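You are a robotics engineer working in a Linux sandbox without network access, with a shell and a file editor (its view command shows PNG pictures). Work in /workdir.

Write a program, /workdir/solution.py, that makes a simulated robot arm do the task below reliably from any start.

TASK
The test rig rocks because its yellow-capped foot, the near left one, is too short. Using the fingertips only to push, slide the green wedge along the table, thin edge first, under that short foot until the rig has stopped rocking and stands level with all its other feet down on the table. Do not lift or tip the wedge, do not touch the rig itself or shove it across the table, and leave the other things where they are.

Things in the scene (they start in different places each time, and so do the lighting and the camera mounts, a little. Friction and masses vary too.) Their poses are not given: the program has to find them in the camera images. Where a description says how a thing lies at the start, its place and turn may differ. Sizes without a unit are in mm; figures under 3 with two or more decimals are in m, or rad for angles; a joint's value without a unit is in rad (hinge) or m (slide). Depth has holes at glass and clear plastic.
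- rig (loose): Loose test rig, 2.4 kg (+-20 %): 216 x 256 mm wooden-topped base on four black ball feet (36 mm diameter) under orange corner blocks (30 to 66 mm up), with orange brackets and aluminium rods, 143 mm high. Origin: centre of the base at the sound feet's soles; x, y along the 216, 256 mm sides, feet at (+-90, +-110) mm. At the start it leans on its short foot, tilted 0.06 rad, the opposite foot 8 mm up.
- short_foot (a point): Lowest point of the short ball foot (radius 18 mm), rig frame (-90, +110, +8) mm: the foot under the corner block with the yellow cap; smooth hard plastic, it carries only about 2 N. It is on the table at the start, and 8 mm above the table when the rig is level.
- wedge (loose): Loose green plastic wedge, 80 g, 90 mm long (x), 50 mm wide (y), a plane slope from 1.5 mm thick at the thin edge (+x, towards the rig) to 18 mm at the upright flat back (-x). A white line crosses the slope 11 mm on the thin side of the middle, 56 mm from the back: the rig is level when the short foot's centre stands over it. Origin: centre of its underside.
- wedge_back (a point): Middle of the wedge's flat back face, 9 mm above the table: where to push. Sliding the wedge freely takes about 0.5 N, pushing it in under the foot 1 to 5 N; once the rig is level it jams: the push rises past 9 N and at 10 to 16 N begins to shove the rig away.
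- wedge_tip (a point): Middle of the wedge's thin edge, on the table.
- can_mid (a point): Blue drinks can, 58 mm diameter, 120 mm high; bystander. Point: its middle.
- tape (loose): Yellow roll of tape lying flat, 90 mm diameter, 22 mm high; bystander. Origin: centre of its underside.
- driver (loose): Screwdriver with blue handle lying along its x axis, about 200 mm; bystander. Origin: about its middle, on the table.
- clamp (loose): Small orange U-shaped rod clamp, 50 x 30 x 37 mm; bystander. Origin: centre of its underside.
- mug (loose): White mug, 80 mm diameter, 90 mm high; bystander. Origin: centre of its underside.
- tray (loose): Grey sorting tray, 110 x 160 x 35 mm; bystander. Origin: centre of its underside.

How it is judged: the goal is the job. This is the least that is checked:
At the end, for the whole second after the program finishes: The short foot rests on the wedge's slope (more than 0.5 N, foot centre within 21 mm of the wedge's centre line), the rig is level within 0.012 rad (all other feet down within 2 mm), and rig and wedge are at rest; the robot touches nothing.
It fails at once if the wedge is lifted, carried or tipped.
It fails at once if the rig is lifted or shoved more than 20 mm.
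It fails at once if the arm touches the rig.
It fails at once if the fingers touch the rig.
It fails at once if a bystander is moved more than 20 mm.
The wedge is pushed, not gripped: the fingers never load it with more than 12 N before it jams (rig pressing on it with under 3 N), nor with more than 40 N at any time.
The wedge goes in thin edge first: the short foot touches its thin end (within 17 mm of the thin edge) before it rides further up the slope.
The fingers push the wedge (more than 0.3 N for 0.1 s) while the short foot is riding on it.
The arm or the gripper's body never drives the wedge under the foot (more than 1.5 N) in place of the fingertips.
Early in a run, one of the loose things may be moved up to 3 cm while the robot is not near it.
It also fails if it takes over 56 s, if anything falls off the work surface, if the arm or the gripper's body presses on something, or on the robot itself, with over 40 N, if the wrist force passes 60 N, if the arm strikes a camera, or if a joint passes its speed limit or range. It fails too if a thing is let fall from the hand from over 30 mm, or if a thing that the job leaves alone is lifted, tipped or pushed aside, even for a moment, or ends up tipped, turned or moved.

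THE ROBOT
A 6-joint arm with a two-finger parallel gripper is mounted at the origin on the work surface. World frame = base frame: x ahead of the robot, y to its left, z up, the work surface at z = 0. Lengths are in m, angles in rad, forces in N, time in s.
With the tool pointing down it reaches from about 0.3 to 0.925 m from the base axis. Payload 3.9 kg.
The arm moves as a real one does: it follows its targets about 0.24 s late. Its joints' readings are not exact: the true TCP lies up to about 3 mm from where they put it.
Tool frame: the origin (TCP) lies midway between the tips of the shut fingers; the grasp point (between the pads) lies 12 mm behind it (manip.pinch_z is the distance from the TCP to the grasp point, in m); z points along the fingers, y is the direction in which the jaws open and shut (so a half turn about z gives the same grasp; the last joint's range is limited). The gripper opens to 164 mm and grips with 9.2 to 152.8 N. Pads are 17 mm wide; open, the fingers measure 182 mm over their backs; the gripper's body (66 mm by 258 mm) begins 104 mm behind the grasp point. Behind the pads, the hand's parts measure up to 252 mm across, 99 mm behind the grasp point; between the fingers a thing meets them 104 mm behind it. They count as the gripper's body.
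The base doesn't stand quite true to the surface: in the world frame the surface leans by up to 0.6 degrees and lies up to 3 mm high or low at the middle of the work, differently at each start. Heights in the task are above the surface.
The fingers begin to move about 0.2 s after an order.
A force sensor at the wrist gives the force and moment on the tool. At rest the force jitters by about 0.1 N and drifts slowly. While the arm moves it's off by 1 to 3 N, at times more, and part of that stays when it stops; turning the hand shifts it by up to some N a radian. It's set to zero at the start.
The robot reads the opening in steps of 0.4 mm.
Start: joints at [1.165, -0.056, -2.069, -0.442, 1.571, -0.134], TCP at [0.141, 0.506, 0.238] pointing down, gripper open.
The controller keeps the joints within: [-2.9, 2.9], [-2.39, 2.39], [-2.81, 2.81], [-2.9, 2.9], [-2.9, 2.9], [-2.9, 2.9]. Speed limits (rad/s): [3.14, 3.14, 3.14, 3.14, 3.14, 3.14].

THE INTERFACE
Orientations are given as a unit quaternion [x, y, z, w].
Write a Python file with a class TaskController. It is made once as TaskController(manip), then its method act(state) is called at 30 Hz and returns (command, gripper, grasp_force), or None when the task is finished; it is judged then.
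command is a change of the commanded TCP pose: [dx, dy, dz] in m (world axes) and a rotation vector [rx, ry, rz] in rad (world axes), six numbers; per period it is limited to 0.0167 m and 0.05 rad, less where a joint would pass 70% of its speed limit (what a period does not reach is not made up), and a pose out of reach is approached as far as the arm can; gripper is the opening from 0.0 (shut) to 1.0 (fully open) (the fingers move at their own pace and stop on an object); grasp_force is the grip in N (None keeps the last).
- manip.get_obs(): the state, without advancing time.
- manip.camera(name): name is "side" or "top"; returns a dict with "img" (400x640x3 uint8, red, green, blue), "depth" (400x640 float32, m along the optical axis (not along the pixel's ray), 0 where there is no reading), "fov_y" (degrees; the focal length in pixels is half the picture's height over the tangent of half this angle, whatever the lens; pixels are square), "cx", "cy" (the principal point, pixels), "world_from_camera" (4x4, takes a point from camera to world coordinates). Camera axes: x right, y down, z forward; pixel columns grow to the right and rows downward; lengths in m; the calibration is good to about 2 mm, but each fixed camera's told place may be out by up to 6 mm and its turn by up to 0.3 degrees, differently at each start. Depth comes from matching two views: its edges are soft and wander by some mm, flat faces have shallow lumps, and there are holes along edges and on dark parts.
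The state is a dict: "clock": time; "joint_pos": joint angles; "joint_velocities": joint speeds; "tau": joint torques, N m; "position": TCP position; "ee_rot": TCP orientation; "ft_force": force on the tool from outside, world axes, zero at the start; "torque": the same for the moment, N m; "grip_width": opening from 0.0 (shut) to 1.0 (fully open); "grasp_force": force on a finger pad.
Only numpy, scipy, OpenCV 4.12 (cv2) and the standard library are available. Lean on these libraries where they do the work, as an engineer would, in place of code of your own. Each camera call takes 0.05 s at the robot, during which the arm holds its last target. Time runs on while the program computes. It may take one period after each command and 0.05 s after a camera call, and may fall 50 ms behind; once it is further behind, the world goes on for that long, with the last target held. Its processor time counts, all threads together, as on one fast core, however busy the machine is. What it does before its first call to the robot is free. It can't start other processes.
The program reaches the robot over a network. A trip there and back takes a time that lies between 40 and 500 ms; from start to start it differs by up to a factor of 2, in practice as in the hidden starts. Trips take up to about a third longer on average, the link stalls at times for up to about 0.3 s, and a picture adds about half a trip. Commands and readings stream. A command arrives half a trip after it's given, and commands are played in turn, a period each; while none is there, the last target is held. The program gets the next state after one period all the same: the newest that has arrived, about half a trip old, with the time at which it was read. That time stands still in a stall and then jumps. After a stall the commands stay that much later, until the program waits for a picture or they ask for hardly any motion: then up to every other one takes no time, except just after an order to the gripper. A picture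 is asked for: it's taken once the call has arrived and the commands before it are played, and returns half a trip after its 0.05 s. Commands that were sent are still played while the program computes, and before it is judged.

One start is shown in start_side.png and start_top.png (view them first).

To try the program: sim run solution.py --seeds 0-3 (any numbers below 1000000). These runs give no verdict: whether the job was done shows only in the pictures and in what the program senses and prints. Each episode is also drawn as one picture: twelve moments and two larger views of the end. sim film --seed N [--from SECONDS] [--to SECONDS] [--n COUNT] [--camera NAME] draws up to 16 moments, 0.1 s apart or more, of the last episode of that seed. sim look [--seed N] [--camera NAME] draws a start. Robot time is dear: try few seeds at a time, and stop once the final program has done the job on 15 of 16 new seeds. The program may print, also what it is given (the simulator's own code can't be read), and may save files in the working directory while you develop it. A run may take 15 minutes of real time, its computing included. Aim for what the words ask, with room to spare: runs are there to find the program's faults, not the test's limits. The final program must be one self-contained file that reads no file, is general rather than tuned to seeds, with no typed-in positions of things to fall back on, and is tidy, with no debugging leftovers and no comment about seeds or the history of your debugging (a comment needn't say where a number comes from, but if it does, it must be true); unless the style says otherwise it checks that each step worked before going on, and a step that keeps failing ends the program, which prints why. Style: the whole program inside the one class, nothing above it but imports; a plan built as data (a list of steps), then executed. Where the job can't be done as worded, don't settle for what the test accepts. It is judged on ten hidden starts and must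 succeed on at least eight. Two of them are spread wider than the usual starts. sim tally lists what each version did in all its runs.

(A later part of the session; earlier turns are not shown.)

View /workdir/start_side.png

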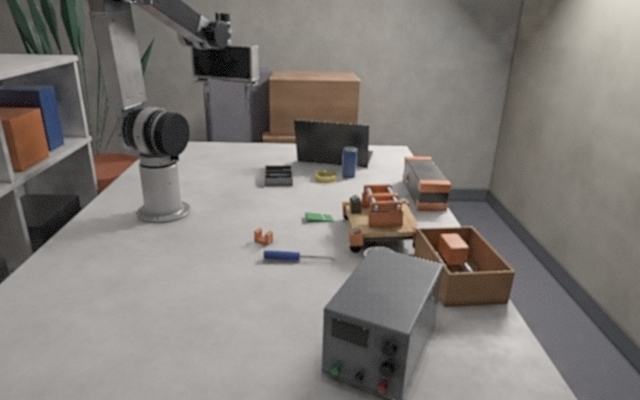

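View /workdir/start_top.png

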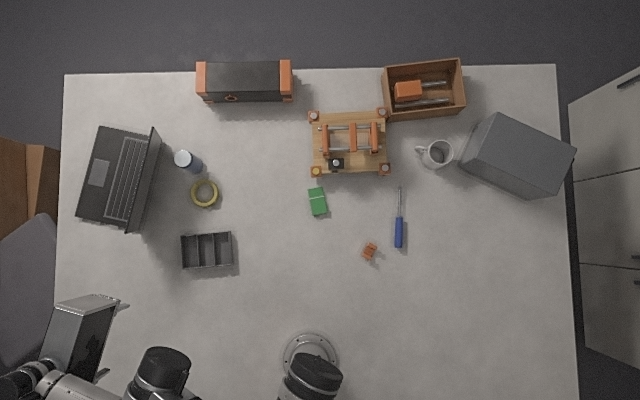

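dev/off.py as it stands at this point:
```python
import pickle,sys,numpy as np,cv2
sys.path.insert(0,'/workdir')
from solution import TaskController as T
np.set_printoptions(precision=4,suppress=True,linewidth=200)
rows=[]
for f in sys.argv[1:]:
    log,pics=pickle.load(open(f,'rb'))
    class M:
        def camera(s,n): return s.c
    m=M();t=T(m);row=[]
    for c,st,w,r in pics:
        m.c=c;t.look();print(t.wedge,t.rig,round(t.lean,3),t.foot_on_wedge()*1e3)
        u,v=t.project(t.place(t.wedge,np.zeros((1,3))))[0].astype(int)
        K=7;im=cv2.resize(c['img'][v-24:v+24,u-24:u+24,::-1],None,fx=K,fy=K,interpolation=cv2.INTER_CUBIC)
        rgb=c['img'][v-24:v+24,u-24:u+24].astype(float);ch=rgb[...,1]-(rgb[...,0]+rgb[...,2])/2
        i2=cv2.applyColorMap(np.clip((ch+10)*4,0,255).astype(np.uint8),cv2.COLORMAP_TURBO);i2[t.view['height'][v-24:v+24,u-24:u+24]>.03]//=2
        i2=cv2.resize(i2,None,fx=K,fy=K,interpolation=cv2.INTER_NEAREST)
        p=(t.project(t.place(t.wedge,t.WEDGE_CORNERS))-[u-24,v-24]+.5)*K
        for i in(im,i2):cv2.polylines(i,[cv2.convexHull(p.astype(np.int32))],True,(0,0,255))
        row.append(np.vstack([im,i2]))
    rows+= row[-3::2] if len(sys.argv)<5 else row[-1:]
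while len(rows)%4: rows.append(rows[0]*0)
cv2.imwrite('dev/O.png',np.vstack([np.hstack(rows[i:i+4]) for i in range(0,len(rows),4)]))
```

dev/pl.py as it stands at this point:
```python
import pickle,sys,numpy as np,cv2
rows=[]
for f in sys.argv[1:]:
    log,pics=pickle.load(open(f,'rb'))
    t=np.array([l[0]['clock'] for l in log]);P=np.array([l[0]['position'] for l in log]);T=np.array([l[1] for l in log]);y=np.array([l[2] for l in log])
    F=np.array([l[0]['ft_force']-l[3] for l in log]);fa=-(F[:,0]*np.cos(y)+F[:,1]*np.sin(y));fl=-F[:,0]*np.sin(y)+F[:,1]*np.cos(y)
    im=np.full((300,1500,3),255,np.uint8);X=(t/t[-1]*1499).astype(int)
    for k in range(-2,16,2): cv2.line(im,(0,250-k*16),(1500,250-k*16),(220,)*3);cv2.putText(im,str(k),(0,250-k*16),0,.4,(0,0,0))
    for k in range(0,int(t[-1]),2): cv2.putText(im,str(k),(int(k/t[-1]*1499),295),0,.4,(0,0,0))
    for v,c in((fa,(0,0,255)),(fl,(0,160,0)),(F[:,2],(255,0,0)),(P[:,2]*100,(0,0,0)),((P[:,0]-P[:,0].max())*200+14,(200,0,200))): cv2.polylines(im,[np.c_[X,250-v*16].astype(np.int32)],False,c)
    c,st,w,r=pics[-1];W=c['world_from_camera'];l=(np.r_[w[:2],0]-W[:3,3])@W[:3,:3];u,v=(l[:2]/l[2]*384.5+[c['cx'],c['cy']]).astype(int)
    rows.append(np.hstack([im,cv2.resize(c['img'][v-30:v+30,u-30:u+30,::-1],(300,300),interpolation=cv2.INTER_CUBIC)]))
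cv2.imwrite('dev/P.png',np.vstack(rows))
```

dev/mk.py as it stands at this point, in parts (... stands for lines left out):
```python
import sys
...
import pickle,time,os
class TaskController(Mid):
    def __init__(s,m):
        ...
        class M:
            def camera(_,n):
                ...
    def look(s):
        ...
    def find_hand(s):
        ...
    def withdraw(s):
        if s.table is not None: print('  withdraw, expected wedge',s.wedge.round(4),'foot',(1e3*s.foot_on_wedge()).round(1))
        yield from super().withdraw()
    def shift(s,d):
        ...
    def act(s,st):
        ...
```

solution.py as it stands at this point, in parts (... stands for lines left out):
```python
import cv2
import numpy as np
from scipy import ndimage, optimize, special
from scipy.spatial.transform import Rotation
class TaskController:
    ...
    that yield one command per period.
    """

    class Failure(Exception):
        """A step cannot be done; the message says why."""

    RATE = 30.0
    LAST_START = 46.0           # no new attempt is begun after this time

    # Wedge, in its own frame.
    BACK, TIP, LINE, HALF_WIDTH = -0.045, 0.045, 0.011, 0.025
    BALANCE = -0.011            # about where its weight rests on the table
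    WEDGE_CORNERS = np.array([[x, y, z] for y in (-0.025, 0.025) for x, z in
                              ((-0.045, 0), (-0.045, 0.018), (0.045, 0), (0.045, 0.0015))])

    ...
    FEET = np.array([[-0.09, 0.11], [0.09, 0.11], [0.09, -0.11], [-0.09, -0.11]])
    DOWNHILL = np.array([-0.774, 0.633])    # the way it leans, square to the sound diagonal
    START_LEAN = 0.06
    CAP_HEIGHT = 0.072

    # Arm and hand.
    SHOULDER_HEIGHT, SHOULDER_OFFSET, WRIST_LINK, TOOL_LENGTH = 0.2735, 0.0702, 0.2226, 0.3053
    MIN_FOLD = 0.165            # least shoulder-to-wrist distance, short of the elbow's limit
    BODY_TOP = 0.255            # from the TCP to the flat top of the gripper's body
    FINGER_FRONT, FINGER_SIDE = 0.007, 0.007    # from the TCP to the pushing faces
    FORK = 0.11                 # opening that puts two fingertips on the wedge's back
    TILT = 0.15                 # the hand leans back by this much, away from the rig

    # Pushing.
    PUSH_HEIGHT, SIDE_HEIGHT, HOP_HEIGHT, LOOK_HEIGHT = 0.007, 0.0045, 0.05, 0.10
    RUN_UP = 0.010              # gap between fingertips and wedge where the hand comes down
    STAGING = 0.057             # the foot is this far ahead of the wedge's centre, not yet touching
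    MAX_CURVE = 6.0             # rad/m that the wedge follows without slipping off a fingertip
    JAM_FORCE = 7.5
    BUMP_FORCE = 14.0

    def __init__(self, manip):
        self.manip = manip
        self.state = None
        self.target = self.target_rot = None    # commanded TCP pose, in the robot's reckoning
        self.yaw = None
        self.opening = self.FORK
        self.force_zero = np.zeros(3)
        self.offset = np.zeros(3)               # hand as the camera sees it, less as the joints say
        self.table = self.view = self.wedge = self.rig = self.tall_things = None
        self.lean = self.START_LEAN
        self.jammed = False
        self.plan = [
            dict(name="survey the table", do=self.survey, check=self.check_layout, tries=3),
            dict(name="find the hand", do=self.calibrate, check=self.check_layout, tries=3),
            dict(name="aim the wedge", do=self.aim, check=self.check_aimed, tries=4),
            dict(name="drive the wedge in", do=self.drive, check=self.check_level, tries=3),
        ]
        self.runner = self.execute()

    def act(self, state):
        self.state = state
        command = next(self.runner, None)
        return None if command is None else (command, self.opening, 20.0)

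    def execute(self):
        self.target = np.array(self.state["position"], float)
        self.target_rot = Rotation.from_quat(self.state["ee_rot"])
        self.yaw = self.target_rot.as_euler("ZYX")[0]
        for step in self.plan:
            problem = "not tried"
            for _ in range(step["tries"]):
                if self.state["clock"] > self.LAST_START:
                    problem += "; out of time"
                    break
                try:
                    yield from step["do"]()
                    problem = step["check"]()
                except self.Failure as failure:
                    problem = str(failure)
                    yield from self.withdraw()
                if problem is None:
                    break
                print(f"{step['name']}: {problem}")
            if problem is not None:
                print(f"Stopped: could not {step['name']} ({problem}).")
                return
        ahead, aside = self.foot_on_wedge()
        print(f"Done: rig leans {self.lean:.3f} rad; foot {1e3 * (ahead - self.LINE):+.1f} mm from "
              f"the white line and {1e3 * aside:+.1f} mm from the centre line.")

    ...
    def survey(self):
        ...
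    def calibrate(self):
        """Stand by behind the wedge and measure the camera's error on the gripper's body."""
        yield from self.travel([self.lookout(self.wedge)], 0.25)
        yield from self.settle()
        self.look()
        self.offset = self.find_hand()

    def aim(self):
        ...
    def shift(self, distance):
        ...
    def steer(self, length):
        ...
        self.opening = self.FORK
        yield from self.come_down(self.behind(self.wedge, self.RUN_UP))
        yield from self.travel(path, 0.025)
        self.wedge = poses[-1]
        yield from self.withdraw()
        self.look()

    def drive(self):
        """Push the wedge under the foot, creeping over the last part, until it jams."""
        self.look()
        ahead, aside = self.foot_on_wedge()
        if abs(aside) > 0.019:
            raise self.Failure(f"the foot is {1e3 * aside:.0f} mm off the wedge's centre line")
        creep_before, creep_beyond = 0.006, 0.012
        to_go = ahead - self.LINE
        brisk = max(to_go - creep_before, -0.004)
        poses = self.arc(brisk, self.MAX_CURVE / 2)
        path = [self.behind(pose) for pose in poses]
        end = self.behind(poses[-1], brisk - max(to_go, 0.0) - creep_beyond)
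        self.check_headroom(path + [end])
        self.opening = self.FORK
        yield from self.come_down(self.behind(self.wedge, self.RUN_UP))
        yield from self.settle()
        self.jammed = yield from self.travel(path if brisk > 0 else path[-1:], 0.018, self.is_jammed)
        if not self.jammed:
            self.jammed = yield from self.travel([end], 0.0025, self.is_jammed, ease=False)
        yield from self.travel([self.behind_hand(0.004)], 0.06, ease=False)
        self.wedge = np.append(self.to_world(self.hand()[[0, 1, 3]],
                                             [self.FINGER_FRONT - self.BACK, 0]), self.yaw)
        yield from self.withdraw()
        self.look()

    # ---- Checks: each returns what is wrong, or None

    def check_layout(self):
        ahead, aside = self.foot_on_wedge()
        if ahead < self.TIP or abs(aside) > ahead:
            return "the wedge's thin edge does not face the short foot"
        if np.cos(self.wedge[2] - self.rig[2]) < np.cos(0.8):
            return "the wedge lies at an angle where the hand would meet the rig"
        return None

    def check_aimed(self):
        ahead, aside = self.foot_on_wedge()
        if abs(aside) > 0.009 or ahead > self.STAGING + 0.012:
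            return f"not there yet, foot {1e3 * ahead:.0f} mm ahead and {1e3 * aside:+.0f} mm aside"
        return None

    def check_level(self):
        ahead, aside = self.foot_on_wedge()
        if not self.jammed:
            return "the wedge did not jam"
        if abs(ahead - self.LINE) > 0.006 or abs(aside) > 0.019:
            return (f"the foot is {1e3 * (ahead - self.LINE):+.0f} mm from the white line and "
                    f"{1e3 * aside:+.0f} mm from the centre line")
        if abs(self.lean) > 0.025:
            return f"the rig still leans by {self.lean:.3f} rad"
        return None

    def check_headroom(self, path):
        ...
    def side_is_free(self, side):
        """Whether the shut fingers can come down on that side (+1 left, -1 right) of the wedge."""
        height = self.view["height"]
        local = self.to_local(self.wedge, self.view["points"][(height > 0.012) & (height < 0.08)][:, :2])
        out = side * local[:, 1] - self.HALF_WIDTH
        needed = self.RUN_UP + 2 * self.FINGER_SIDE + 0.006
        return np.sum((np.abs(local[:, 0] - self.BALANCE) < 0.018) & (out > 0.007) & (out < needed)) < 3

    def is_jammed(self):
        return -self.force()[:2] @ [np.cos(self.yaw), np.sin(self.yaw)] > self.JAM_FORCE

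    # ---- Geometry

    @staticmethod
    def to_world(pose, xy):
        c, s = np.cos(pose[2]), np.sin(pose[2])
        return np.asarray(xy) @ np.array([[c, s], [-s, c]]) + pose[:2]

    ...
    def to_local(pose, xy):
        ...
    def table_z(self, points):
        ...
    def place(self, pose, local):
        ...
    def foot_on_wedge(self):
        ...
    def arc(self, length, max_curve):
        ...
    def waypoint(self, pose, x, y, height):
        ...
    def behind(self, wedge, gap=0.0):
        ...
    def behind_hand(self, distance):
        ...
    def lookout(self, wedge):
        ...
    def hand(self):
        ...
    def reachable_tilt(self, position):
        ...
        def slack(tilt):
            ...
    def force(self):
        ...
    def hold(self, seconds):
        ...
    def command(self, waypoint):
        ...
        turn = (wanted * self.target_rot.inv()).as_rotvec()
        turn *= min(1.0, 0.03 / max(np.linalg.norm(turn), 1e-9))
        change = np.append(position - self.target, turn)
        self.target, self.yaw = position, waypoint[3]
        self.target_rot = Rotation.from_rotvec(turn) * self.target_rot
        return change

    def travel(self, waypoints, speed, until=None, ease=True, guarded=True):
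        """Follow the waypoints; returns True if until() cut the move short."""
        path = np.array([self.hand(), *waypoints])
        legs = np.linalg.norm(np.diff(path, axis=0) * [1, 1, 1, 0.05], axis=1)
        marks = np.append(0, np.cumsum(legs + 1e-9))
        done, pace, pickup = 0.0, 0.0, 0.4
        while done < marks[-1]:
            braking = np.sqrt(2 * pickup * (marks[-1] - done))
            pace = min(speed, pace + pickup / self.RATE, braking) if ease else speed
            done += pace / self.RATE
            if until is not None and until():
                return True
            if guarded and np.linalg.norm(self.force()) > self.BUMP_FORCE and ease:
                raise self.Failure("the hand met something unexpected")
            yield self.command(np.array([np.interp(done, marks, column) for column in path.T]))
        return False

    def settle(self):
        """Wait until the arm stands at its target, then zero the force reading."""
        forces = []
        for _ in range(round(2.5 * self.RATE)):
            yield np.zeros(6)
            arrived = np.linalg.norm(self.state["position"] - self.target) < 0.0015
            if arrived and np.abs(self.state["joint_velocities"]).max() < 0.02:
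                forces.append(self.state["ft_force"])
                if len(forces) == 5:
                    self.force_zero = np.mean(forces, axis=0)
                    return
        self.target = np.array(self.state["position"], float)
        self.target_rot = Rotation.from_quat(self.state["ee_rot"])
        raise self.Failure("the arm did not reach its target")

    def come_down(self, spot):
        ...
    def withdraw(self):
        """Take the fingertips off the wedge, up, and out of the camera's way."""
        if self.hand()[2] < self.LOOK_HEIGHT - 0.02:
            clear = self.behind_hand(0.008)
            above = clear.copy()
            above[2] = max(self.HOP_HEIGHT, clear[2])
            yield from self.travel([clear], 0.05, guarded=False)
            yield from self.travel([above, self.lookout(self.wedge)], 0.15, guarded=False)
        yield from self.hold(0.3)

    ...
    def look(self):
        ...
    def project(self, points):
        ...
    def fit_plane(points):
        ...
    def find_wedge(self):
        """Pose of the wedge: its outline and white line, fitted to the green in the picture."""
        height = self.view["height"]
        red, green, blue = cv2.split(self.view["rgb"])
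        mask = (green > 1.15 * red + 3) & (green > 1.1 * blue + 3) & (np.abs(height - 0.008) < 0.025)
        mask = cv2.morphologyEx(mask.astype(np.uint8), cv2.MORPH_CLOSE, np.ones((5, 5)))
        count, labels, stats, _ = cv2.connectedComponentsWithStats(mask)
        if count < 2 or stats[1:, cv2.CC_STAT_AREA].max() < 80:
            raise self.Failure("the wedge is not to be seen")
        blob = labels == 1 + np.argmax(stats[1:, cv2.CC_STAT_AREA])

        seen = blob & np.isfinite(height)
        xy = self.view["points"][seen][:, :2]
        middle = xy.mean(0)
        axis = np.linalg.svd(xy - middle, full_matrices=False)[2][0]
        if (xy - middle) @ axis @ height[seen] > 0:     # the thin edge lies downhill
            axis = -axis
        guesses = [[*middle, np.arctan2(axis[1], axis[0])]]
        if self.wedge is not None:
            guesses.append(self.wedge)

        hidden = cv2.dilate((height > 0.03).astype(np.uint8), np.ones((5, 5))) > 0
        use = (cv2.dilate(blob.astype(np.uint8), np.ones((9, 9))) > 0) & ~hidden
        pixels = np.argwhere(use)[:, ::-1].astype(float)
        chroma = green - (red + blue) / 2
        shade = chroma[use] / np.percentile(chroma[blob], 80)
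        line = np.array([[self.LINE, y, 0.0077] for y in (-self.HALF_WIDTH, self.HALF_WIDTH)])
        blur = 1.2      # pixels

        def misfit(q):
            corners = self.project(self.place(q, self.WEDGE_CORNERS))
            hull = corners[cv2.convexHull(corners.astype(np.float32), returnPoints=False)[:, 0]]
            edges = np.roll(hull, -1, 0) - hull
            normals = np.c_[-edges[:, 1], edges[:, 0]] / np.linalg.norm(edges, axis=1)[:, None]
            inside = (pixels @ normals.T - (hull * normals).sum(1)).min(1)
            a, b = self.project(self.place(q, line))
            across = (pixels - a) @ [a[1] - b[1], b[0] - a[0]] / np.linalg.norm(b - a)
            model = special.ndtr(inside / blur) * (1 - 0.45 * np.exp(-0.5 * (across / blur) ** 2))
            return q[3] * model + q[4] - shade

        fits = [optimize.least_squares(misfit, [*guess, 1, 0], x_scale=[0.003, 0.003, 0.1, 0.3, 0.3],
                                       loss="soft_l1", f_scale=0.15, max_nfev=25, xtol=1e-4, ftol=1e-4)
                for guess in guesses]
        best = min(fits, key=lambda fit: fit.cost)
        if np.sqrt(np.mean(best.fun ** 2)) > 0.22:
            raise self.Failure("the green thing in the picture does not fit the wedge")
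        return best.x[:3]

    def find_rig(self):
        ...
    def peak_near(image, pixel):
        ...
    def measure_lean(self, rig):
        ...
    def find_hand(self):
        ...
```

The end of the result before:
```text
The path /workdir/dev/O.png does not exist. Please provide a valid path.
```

```bash
cd /workdir; python3 - <<'E'
s=open('solution.py').read()
old=s[s.index("        guesses = [[*middle"):s.index("        hidden = cv2")]
new='''        headings = [np.arctan2(axis[1], axis[0])] + ([] if self.wedge is None else [self.wedge[2]])
        guesses = []
        for heading in headings:    # start from the back, as the rig may hide the thin end
            rear = np.percentile(self.to_local([*middle, heading], xy)[:, 0], 3)
            guesses.append([*self.to_world([*middle, heading], [rear - self.BACK, 0]), heading])

'''
s=s.replace(old,new)
open('solution.py','w').write(s)
E
python3 dev/off.py data/r*
```

View /workdir/dev/O.png

```text
[0.4701 0.1132 0.1955] [0.6813 0.0525 0.2223] 0.05 [102.3777   6.9613]
[0.4698 0.1132 0.1952] [0.6812 0.0525 0.2215] 0.051 [102.6985   7.01  ]
[0.5129 0.1242 0.2672] [0.6811 0.0522 0.225 ] 0.054 [57.9116 -0.1329]
[0.5129 0.1241 0.2629] [0.6807 0.0522 0.2261] 0.049 [57.5471  0.2145]
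[0.5617 0.1379 0.3044] [0.6822 0.0523 0.2212] 0.003 [ 8.7148 -0.6568]
[ 0.5361  0.1473 -0.3736] [ 0.6876 -0.0054 -0.2016] 0.056 [89.1942  6.092 ]
[ 0.5362  0.1473 -0.3733] [ 0.688  -0.0058 -0.2021] 0.066 [89.7961  5.8866]
[ 0.5672  0.1369 -0.3056] [ 0.6876 -0.0051 -0.2019] 0.06 [56.5888  0.8439]
[ 0.567   0.1369 -0.3065] [ 0.687  -0.0049 -0.2011] 0.05 [56.1234  0.9034]
[ 0.6154  0.1241 -0.2434] [ 0.6863 -0.0048 -0.2005] -0.005 [ 5.2942 -1.9738]
```

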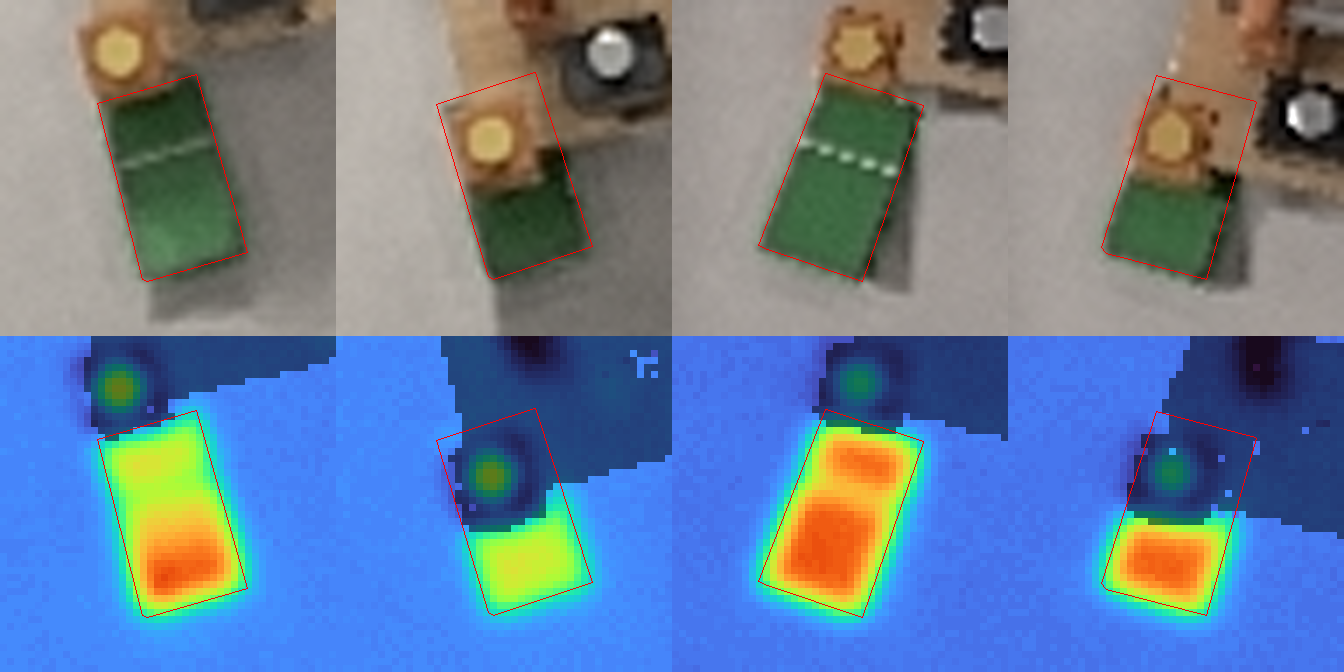

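```bash
cd /workdir; python3 - <<'E'
s=open('solution.py').read()
def rep(a,b):
    global s
    assert s.count(a)==1,(a,s.count(a)); s=s.replace(a,b)
def span(a,b,new):
    global s
    i=s.index(a);j=s.index(b,i);s=s[:i]+new+s[j:]
rep("    LAST_START = 46.0           # no new attempt is begun after this time\n","")
rep("BODY_TOP = 0.255","BODY_TOP = 0.252")
rep("0.007, 0.0045, 0.05, 0.10","0.008, 0.0055, 0.05, 0.10")
rep("""    JAM_FORCE = 7.5
    BUMP_FORCE = 14.0
""","""    JAM_RISE, JAM_LEAST, JAM_MOST = 4.0, 6.0, 8.5   # rise over the riding force, and its bounds
    CREEP_BEFORE, CREEP_BEYOND = 0.006, 0.009       # the slow stretch, about the white line
    BUMP_FORCE = 14.0
""")
span("        self.plan = [","        self.runner",'''        self.plan = [   # "latest": no attempt is begun after this time, so the run ends within 56 s
            dict(name="survey the table", do=self.survey, check=self.check_layout, tries=3, latest=10),
            dict(name="find the hand", do=self.calibrate, check=self.check_layout, tries=3, latest=20),
            dict(name="aim the wedge", do=self.aim, check=self.check_aimed, tries=5, latest=32),
            dict(name="drive the wedge in", do=self.drive, check=self.check_level, tries=3, latest=39),
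        ]
''')
span("        for step in self.plan:","            if problem is not None:\n                print(f\"Stopped",'''        for step in self.plan:
            problem, stale = "not begun", False
            for _ in range(step["tries"]):
                if self.state["clock"] > step["latest"]:
                    problem += "; out of time"
                    break
                try:
                    if stale:
                        self.look()
                    yield from step["do"]()
                    problem, stale = step["check"](), False
                except self.Failure as failure:
                    problem, stale = str(failure), True
                    yield from self.withdraw()
                if problem is None:
                    break
                print(f"{step['name']}: {problem}")
''')
rep('''        yield from self.travel([self.lookout(self.wedge)], 0.25)
''','''        spot = self.lookout(self.wedge)
        above = spot.copy()
        above[2] = max(min(self.hand()[2], 0.18), spot[2])
        yield from self.travel([above, spot], 0.25)
''')
span("    def drive(self):","    # ---- Checks",'''    def drive(self):
        """Push the wedge under the foot, creeping over the last part, until it jams."""
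        ahead, aside = self.foot_on_wedge()
        to_go = ahead - self.LINE
        if abs(aside) > 0.019 or to_go < -self.CREEP_BEYOND:
            raise self.Failure("the foot is where more pushing would not help")
        brisk = to_go - self.CREEP_BEFORE
        if brisk > 0:
            poses = self.arc(brisk, self.MAX_CURVE / 2)
            path = [self.behind(pose) for pose in poses]
            end = self.behind(poses[-1], -self.CREEP_BEFORE - self.CREEP_BEYOND)
        else:
            path = [self.behind(self.wedge, 0.003)]
            end = self.behind(self.wedge, -to_go - self.CREEP_BEYOND)
        self.check_headroom(path + [end])
        self.opening = self.FORK
        yield from self.come_down(self.behind(self.wedge, self.RUN_UP))
        yield from self.settle()

        pushes = []

        def push_exceeds(limit):
            pushes.append(-self.force()[:2] @ [np.cos(self.yaw), np.sin(self.yaw)])
            return np.mean(pushes[-2:]) > limit

        self.jammed = yield from self.travel(path, 0.014, lambda: push_exceeds(self.JAM_MOST + 1))
        if not self.jammed:
            riding = np.median(pushes[-20:]) if brisk > 0.02 else self.JAM_MOST
            limit = np.clip(riding + self.JAM_RISE, self.JAM_LEAST, self.JAM_MOST)
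            self.jammed = yield from self.travel([end], 0.002, lambda: push_exceeds(limit))
        hand = self.hand()[[0, 1, 3]]
        self.wedge = np.append(self.to_world(hand, [self.FINGER_FRONT - self.BACK, 0]), self.yaw)
        yield from self.withdraw()
        self.look()

''')
rep("if ahead < self.TIP or abs(aside) > ahead:","if ahead < self.TIP - 0.010 or abs(aside) > 1.5 * ahead:")
rep("        if abs(aside) > 0.009 or ahead","        tolerance = 0.008 if self.side_is_free(-np.sign(aside)) else 0.017\n        if abs(aside) > tolerance or ahead")
rep("if abs(ahead - self.LINE) > 0.006 or abs(aside) > 0.019:","if not -0.010 < ahead - self.LINE < 0.005 or abs(aside) > 0.019:")
span("    def is_jammed","    # ---- Geometry","")
rep("until=None, ease=True, guarded=True","until=None, guarded=True")
rep("pace = min(speed, pace + pickup / self.RATE, braking) if ease else speed","pace = min(speed, pace + pickup / self.RATE, braking)")
rep(" > self.BUMP_FORCE and ease:"," > self.BUMP_FORCE:")
rep('''            if arrived and np.abs''','''            gripper_set = abs(self.state["grip_width"] - self.opening) < 0.03
            if arrived and gripper_set and np.abs''')
rep('raise self.Failure("the arm did not reach its target")','raise self.Failure("the arm or the fingers did not reach their target")')
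rep("        if self.hand()[2] < self.LOOK_HEIGHT - 0.02:","        if self.table is not None and self.hand()[2] < self.LOOK_HEIGHT - 0.02:")
rep("(height > 0.03).astype(np.uint8), np.ones((5, 5))","(height > 0.03).astype(np.uint8), np.ones((7, 7))")
rep("blur = 1.2 ","blur = 1.5 ")
rep("inside = (pixels @ normals.T - (hull * normals).sum(1)).min(1)","inside = (pixels @ normals.T - (hull * normals).sum(1)).min(1)")
rep("1 - 0.45 * np.exp","1 - 0.3 * np.exp")
open('solution.py','w').write(s)
E
sed -i 's/,ease=False//; s/w\[2\]=.008/w[2]=.005/; s/,\.002,/,.001,/; s/>2)/>1.2)/' dev/touch.py; sed -i "s/if s.table is not None: print/if s.rig is not None: print/" dev/mk.py
python3 dev/off.py data/r*; python3 dev/mk.py dev/touch.py; sim run dev/run.py --seeds 3-5
```

```text
[0.4699 0.1132 0.1982] [0.6813 0.0525 0.2223] 0.05 [102.6288   6.6367]
[0.4696 0.1131 0.193 ] [0.6812 0.0525 0.2215] 0.051 [102.9403   7.2463]
[0.5128 0.1241 0.2656] [0.6811 0.0522 0.225 ] 0.054 [58.0107  0.0064]
[0.5128 0.124  0.2615] [0.6807 0.0522 0.2261] 0.049 [57.6574  0.3369]
[0.5618 0.1377 0.2989] [0.6822 0.0523 0.2212] 0.003 [ 8.6922 -0.4196]
[ 0.5361  0.1473 -0.3738] [ 0.6876 -0.0054 -0.2016] 0.056 [89.2384  6.1066]
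[ 0.5362  0.1473 -0.3735] [ 0.688  -0.0058 -0.2021] 0.066 [89.8348  5.9057]
[ 0.5673  0.1368 -0.3079] [ 0.6876 -0.0051 -0.2019] 0.06 [56.4422  1.0571]
[ 0.5672  0.1368 -0.3057] [ 0.687  -0.0049 -0.2011] 0.05 [55.9234  0.8785]
[ 0.6152  0.1235 -0.2709] [ 0.6863 -0.0048 -0.2005] -0.005 [ 5.3429 -1.1535]
seed 3: ran (33.47 s)
  peaks (forces smoothed over 0.04 s; joint_speed as a share of its limit): {'wrist_N': 9.18, 'joint_speed': 0.34}
  printed:
      t=0.0 wedge [ 0.5055  0.0968 -0.0827] rig [ 0.7083 -0.0022  0.0392] lean 0.049 foot [107.6  16.3]
      t=4.0 wedge [ 0.5056  0.0969 -0.0828] rig [ 0.7081 -0.0022  0.0403] lean 0.046 foot [107.2  16.1]
      offset [-0.2 -3.6  2.4]
      withdraw, expected wedge [0.5557 0.099  0.0907] foot [58.2 -0.1]
      t=10.5 wedge [0.5565 0.099  0.0874] rig [ 0.7077 -0.0021  0.0419] lean 0.047 foot [56.9  0. ]
      withdraw, expected wedge [0.6047 0.1032 0.0877] foot [ 8.5 -0. ]
      t=22.9 wedge [0.607 0.104 0.095] rig [ 0.7081 -0.0019  0.0418] lean -0.001 foot [ 6.6 -0.4]
    Done: rig leans -0.001 rad; foot -4.4 mm from the white line and -0.4 mm from the centre line.
    TOUCH height mm 1.3166353279328922 [-0.46935131  0.03944008  1.30894356]
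      withdraw, expected wedge [0.607 0.104 0.095] foot [ 6.6 -0.4]
    /workdir/data/r15331_6545.pkl
seed 4: ran (34.75 s)
  peaks (forces smoothed over 0.04 s; joint_speed as a share of its limit): {'wrist_N': 11.34, 'joint_speed': 0.3}
  printed:
      t=0.0 wedge [ 0.5518  0.0725 -0.3304] rig [ 0.7049 -0.0684 -0.2134] lean 0.065 foot [88.3 15.2]
      t=4.4 wedge [ 0.5517  0.0725 -0.3343] rig [ 0.705  -0.0685 -0.2135] lean 0.067 foot [88.4 15.5]
      offset [-3.3 -1.7  0.2]
      withdraw, expected wedge [ 0.5827  0.0669 -0.149 ] foot [58.3 -0.2]
      t=10.3 wedge [ 0.5813  0.0673 -0.1567] rig [ 0.7048 -0.0684 -0.214 ] lean 0.066 foot [59.6  0.2]
      withdraw, expected wedge [ 0.6318  0.0595 -0.1525] foot [ 8.5 -0. ]
      t=23.2 wedge [ 0.6321  0.0597 -0.1401] rig [ 0.7051 -0.0684 -0.2143] lean 0.015 foot [ 8.5 -0.3]
    Done: rig leans 0.015 rad; foot -2.5 mm from the white line and -0.3 mm from the centre line.
    TOUCH height mm 0.6411483706468437 [-0.97337492  0.06945213  1.3498708 ]
      withdraw, expected wedge [ 0.6321  0.0597 -0.1401] foot [ 8.5 -0.3]
    /workdir/data/r15332_6546.pkl
seed 5: ran (33.85 s, 0.06 s of it while the program computed)
  peaks (forces smoothed over 0.04 s; joint_speed as a share of its limit): {'wrist_N': 8.24, 'joint_speed': 0.3}
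  printed:
      t=0.0 wedge [ 0.4985  0.2152 -0.2829] rig [ 0.6867  0.0884 -0.1114] lean 0.045 foot [108.7  23.9]
      t=3.8 wedge [ 0.4985  0.2152 -0.2828] rig [ 0.6869  0.0882 -0.1118] lean 0.049 foot [109.   23.8]
      offset [-0.4 -1.6  0.1]
      withdraw, expected wedge [ 0.5502  0.2098 -0.0299] foot [59.5 -0.5]
      t=10.5 wedge [ 0.5495  0.2103 -0.0104] rig [ 0.6868  0.0882 -0.1109] lean 0.049 foot [60.  -2.2]
      withdraw, expected wedge [ 0.5998  0.208  -0.0551] foot [9.7 0. ]
      t=22.6 wedge [ 0.5993  0.2116 -0.0315] rig [ 0.6865  0.0882 -0.1116] lean -0.005 foot [10.2 -3.8]
    Done: rig leans -0.005 rad; foot -0.8 mm from the white line and -3.8 mm from the centre line.
    TOUCH height mm 0.8605601858928534 [-0.1400665  -0.0541682   1.27996547]
      withdraw, expected wedge [ 0.5993  0.2116 -0.0315] foot [10.2 -3.8]
    /workdir/data/r15330_6547.pkl
seed 3 drawn, picture: /workdir/pics/film_12_3.png
seed 4 drawn, picture: /workdir/pics/film_12_4.png
seed 5 drawn, picture: /workdir/pics/film_12_5.png
3 run
```

```bash
cd /workdir; cat > dev/knock.py <<'E'
class Mid(Base):
    def calibrate(s):
        yield from super().calibrate()
        a=s.foot_on_wedge()[1]
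        print('  knock; free',s.side_is_free(1),s.side_is_free(-1))
        yield from s.shift(-np.sign(a)*0.028)
E
python3 dev/mk.py dev/knock.py; sim run dev/run.py --seeds 0; sim run dev/run.py --seeds 18;  sim run dev/run.py --seeds 16; python3 dev/pl.py $(ls -t data/r* | head -6)
```

View /workdir/dev/P.png

```text
seed 0: ran (37.64 s)
  peaks (forces smoothed over 0.04 s; joint_speed as a share of its limit): {'wrist_N': 6.83, 'joint_speed': 0.31}
  printed:
      t=0.0 wedge [ 0.5139  0.0877 -0.1623] rig [ 0.6493 -0.0755 -0.2427] lean 0.051 foot [ 79.1 -22.3]
      t=4.2 wedge [ 0.5139  0.0877 -0.1624] rig [ 0.6497 -0.0759 -0.2435] lean 0.061 foot [ 79.6 -22.7]
      offset [4.  1.6 1.5]
      knock; free True True
      SHIFT
      withdraw, expected wedge [ 0.5184  0.1154 -0.1624] foot [ 79.6 -50.7]
      t=10.7 wedge [ 0.5201  0.1173 -0.2106] rig [ 0.6492 -0.0754 -0.2426] lean 0.050 foot [ 80.1 -48.6]
      SHIFT
      withdraw, expected wedge [ 0.51    0.0697 -0.2106] foot [80.1  0. ]
      t=18.0 wedge [ 0.5107  0.0715 -0.188 ] rig [ 0.6495 -0.0757 -0.2431] lean 0.056 foot [80.1 -3.9]
    aim the wedge: not there yet, foot 80 mm ahead and -4 mm aside
      withdraw, expected wedge [ 0.5331  0.0661 -0.2369] foot [57.1  0. ]
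      t=23.3 wedge [ 0.5324  0.0657 -0.2377] rig [ 0.6494 -0.0757 -0.2426] lean 0.056 foot [57.5  0.5]
      withdraw, expected wedge [ 0.5796  0.0547 -0.2263] foot [ 9.1 -0. ]
      t=35.8 wedge [ 0.5805  0.0545 -0.2231] rig [ 0.6492 -0.0751 -0.2428] lean -0.005 foot [7.8 0.6]
    Done: rig leans -0.005 rad; foot -3.2 mm from the white line and +0.6 mm from the centre line.
    /workdir/data/r15384_9143.pkl
seed 0 drawn, picture: /workdir/pics/film_13_0.png
1 run
seed 18: ran (35.97 s)
  peaks (forces smoothed over 0.04 s; joint_speed as a share of its limit): {'wrist_N': 5.88, 'joint_speed': 0.32}
  printed:
      t=0.0 wedge [ 0.5252  0.05   -0.1796] rig [ 0.6617 -0.0927 -0.2119] lean 0.045 foot [73.4 -3.1]
      t=4.3 wedge [ 0.5254  0.0498 -0.1861] rig [ 0.6617 -0.0928 -0.212 ] lean 0.047 foot [73.2 -2.6]
      offset [ 0.6  2.5 -2.4]
      knock; free True True
      SHIFT
      withdraw, expected wedge [ 0.5306  0.0774 -0.1861] foot [ 73.2 -30.6]
      t=10.8 wedge [ 0.5321  0.0787 -0.2238] rig [ 0.6619 -0.0926 -0.2092] lean 0.045 foot [ 73.  -29.5]
      SHIFT
      withdraw, expected wedge [ 0.5255  0.0499 -0.2238] foot [73.  0.]
      t=17.2 wedge [ 0.5263  0.0515 -0.1938] rig [ 0.6621 -0.0929 -0.2101] lean 0.048 foot [72.8 -4.1]
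    aim the wedge: not there yet, foot 73 mm ahead and -4 mm aside
      withdraw, expected wedge [ 0.5416  0.0474 -0.2475] foot [57.1  0. ]
      t=22.2 wedge [ 0.5413  0.0478 -0.2225] rig [ 0.6619 -0.0928 -0.2086] lean 0.050 foot [57.1 -1.8]
      withdraw, expected wedge [ 0.5877  0.0358 -0.2591] foot [9.3 0. ]
      t=34.2 wedge [ 0.5888  0.0371 -0.2509] rig [ 0.6617 -0.0931 -0.2113] lean -0.006 foot [ 8.7 -1.7]
    Done: rig leans -0.006 rad; foot -2.3 mm from the white line and -1.7 mm from the centre line.
    /workdir/data/r15427_10094.pkl
seed 18 drawn, picture: /workdir/pics/film_14_18.png
1 run
seed 16: ran (37.74 s, 0.05 s of it while the program computed)
  peaks (forces smoothed over 0.04 s; joint_speed as a share of its limit): {'wrist_N': 6.92, 'joint_speed': 0.3}
  printed:
      t=0.0 wedge [0.4889 0.0613 0.059 ] rig [ 0.6609 -0.0438 -0.0772] lean 0.056 foot [91.3  6.2]
      t=4.5 wedge [0.4889 0.0613 0.0596] rig [ 0.6607 -0.0438 -0.0773] lean 0.054 foot [91.1  6.2]
      offset [-4.5 -2.6 -1.2]
      knock; free True True
      SHIFT
      withdraw, expected wedge [0.4905 0.0333 0.0596] foot [91.1 34.2]
      t=11.2 wedge [0.4908 0.0325 0.0952] rig [ 0.6604 -0.0435 -0.0776] lean 0.049 foot [91.8 32. ]
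      SHIFT
      withdraw, expected wedge [0.4878 0.0644 0.0952] foot [91.8  0. ]
      t=18.0 wedge [0.49   0.0635 0.0504] rig [ 0.6603 -0.0432 -0.0764] lean 0.045 foot [89.3  5.3]
    aim the wedge: not there yet, foot 89 mm ahead and +5 mm aside
      withdraw, expected wedge [0.5222 0.0669 0.1134] foot [57.2 -0. ]
      t=23.9 wedge [0.5227 0.0674 0.1369] rig [ 0.6602 -0.0436 -0.0774] lean 0.049 foot [56.5 -2. ]
      withdraw, expected wedge [0.5686 0.0721 0.0943] foot [10.4  0. ]
      t=35.6 wedge [0.5689 0.0763 0.1416] rig [ 0.6604 -0.0437 -0.0758] lean -0.006 foot [ 9.5 -4.9]
    Done: rig leans -0.006 rad; foot -1.5 mm from the white line and -4.9 mm from the centre line.
    /workdir/data/r15463_11291.pkl
seed 16 drawn, picture: /workdir/pics/film_15_16.png
1 run
```

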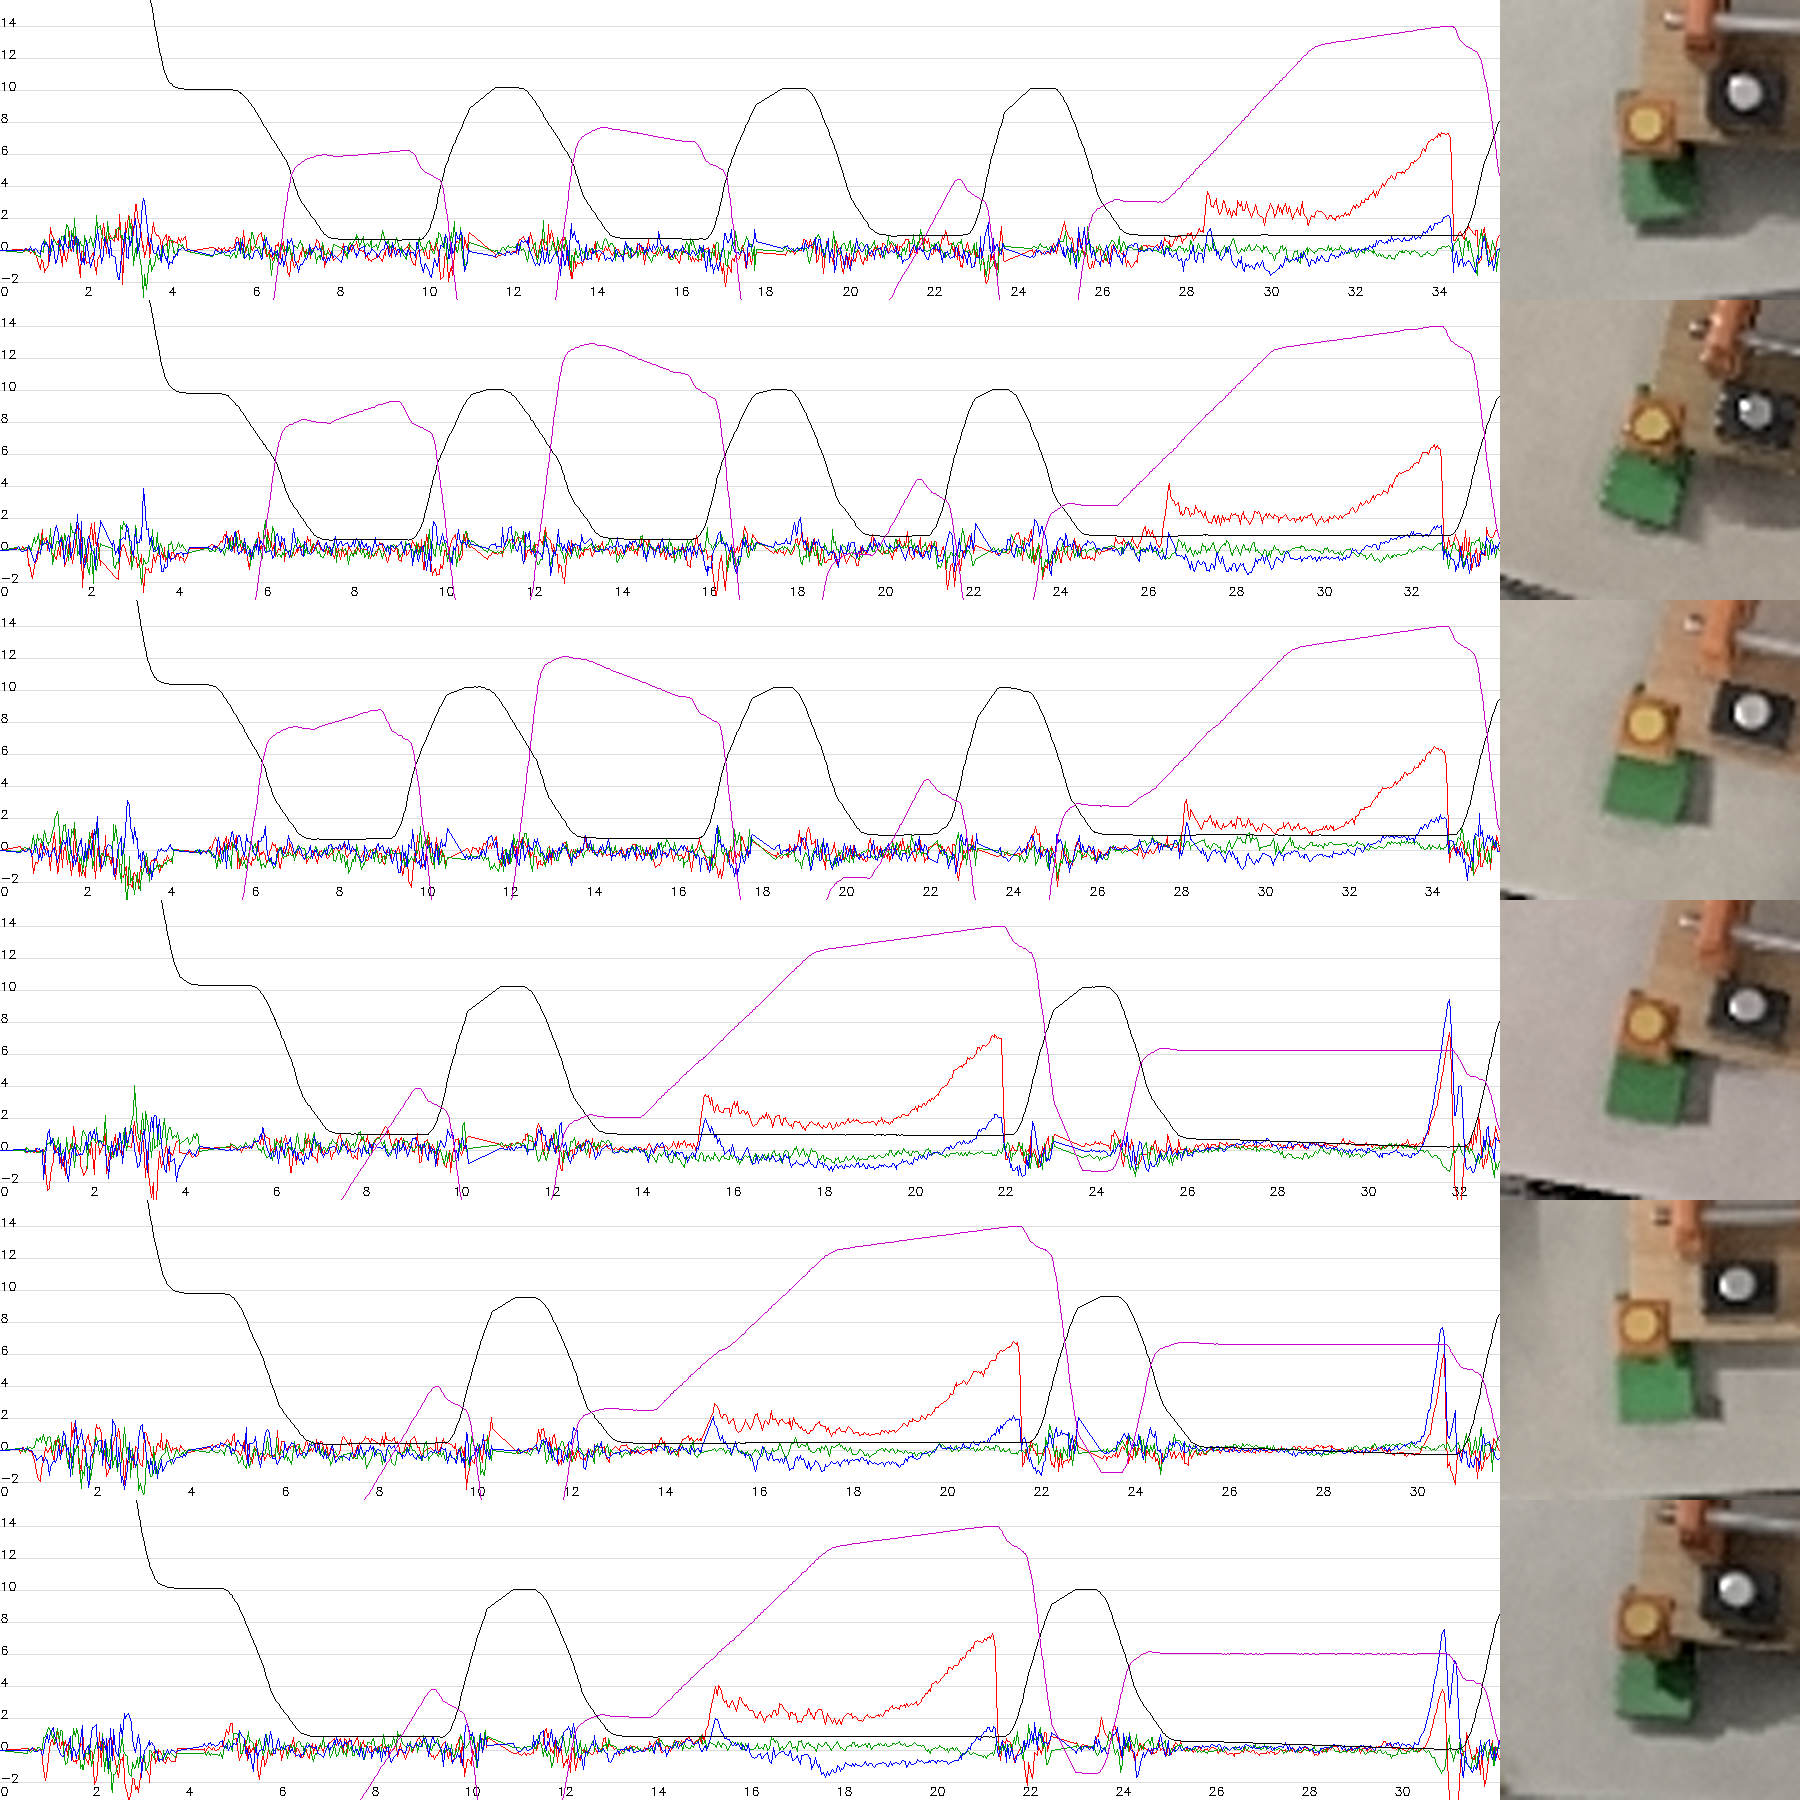

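```bash
cd /workdir; mkdir -p looks; for s in $(seq 100 259); do f=$(sim look --seed $s --camera top | awk '{print $2}'); mv $f looks/$s.png; done; cat > dev/scan.py <<'E'
import cv2,glob,numpy as np
R=[]
for s in range(100,260):
    im=cv2.imread('looks/%d.png'%s);b,g,r=cv2.split(im.astype(np.float32))
    m=((g>1.15*r+3)&(g>1.1*b+3)).astype(np.uint8);m[:60]=0;m[:,:100]=0;m[:,500:]=0;m=cv2.morphologyEx(m,cv2.MORPH_CLOSE,np.ones((5,5)))
    n,l,st,c=cv2.connectedComponentsWithStats(m);k=1+np.argmax(st[1:,4]);u,v=c[k].astype(int)
    B,G,Rr=cv2.split(cv2.GaussianBlur(im.astype(np.float32),(0,0),1));y=np.where((Rr>G)&(B<.85*G),G-(Rr+B)/2,-99)[v-48:v-15,u-20:u+20]
    R.append((s,u,v,st[k,4],y.max(),g[l==k].mean(),(g/r)[l==k].mean()))
R=np.array(R);sel=[]
for j,sg in((1,1),(1,-1),(2,-1),(2,1),(4,1),(6,1)):
    o=R[np.argsort(sg*R[:,j])[:4]];print(j,sg,o.round(1).tolist());sel+=list(o[:,0].astype(int))
L=[]
for s in sel:
    im=cv2.resize(cv2.imread('looks/%d.png'%s)[90:280,160:380],None,fx=1.5,fy=1.5,interpolation=cv2.INTER_CUBIC);cv2.putText(im,str(s),(5,20),0,.7,(0,0,255),2);L.append(im)
cv2.imwrite('dev/L.png',np.vstack([np.hstack(L[i:i+6]) for i in range(0,24,6)]))
E
python3 dev/scan.py
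```

View /workdir/dev/L.png

```text
1 1 [[157.0, 219.0, 223.0, 403.0, 9.1, 87.3, 1.5], [155.0, 235.0, 234.0, 416.0, 8.0, 114.3, 1.3], [100.0, 236.0, 214.0, 376.0, 19.1, 131.4, 1.4], [150.0, 237.0, 197.0, 415.0, 20.5, 122.7, 1.6]]
1 -1 [[103.0, 349.0, 224.0, 428.0, 17.0, 120.6, 1.5], [239.0, 338.0, 214.0, 419.0, 16.6, 99.8, 1.5], [194.0, 331.0, 222.0, 405.0, 15.2, 104.8, 1.5], [177.0, 330.0, 224.0, 347.0, 15.9, 112.5, 1.4]]
2 -1 [[144.0, 241.0, 238.0, 355.0, 9.8, 128.8, 1.3], [155.0, 235.0, 234.0, 416.0, 8.0, 114.3, 1.3], [210.0, 247.0, 229.0, 399.0, 19.4, 111.0, 1.5], [204.0, 241.0, 229.0, 407.0, 10.8, 105.8, 1.5]]
2 1 [[122.0, 300.0, 185.0, 306.0, 7.8, 103.2, 1.3], [118.0, 272.0, 188.0, 403.0, 8.2, 112.2, 1.6], [171.0, 260.0, 190.0, 392.0, 11.6, 122.2, 1.4], [242.0, 250.0, 191.0, 399.0, 15.2, 102.1, 1.5]]
4 1 [[193.0, 281.0, 219.0, 372.0, 4.4, 125.9, 1.4], [245.0, 261.0, 214.0, 374.0, 6.2, 118.1, 1.4], [215.0, 308.0, 204.0, 385.0, 6.5, 112.6, 1.5], [257.0, 277.0, 219.0, 397.0, 7.1, 114.4, 1.5]]
6 1 [[219.0, 318.0, 226.0, 119.0, 12.4, 124.8, 1.2], [138.0, 268.0, 204.0, 302.0, 7.5, 103.1, 1.3], [144.0, 241.0, 238.0, 355.0, 9.8, 128.8, 1.3], [158.0, 280.0, 207.0, 341.0, 15.4, 126.2, 1.3]]
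/workdir/dev/scan.py:8: RuntimeWarning: divide by zero encountered in divide
  R.append((s,u,v,st[k,4],y.max(),g[l==k].mean(),(g/r)[l==k].mean()))
/workdir/dev/scan.py:8: RuntimeWarning: invalid value encountered in divide
  R.append((s,u,v,st[k,4],y.max(),g[l==k].mean(),(g/r)[l==k].mean()))
```

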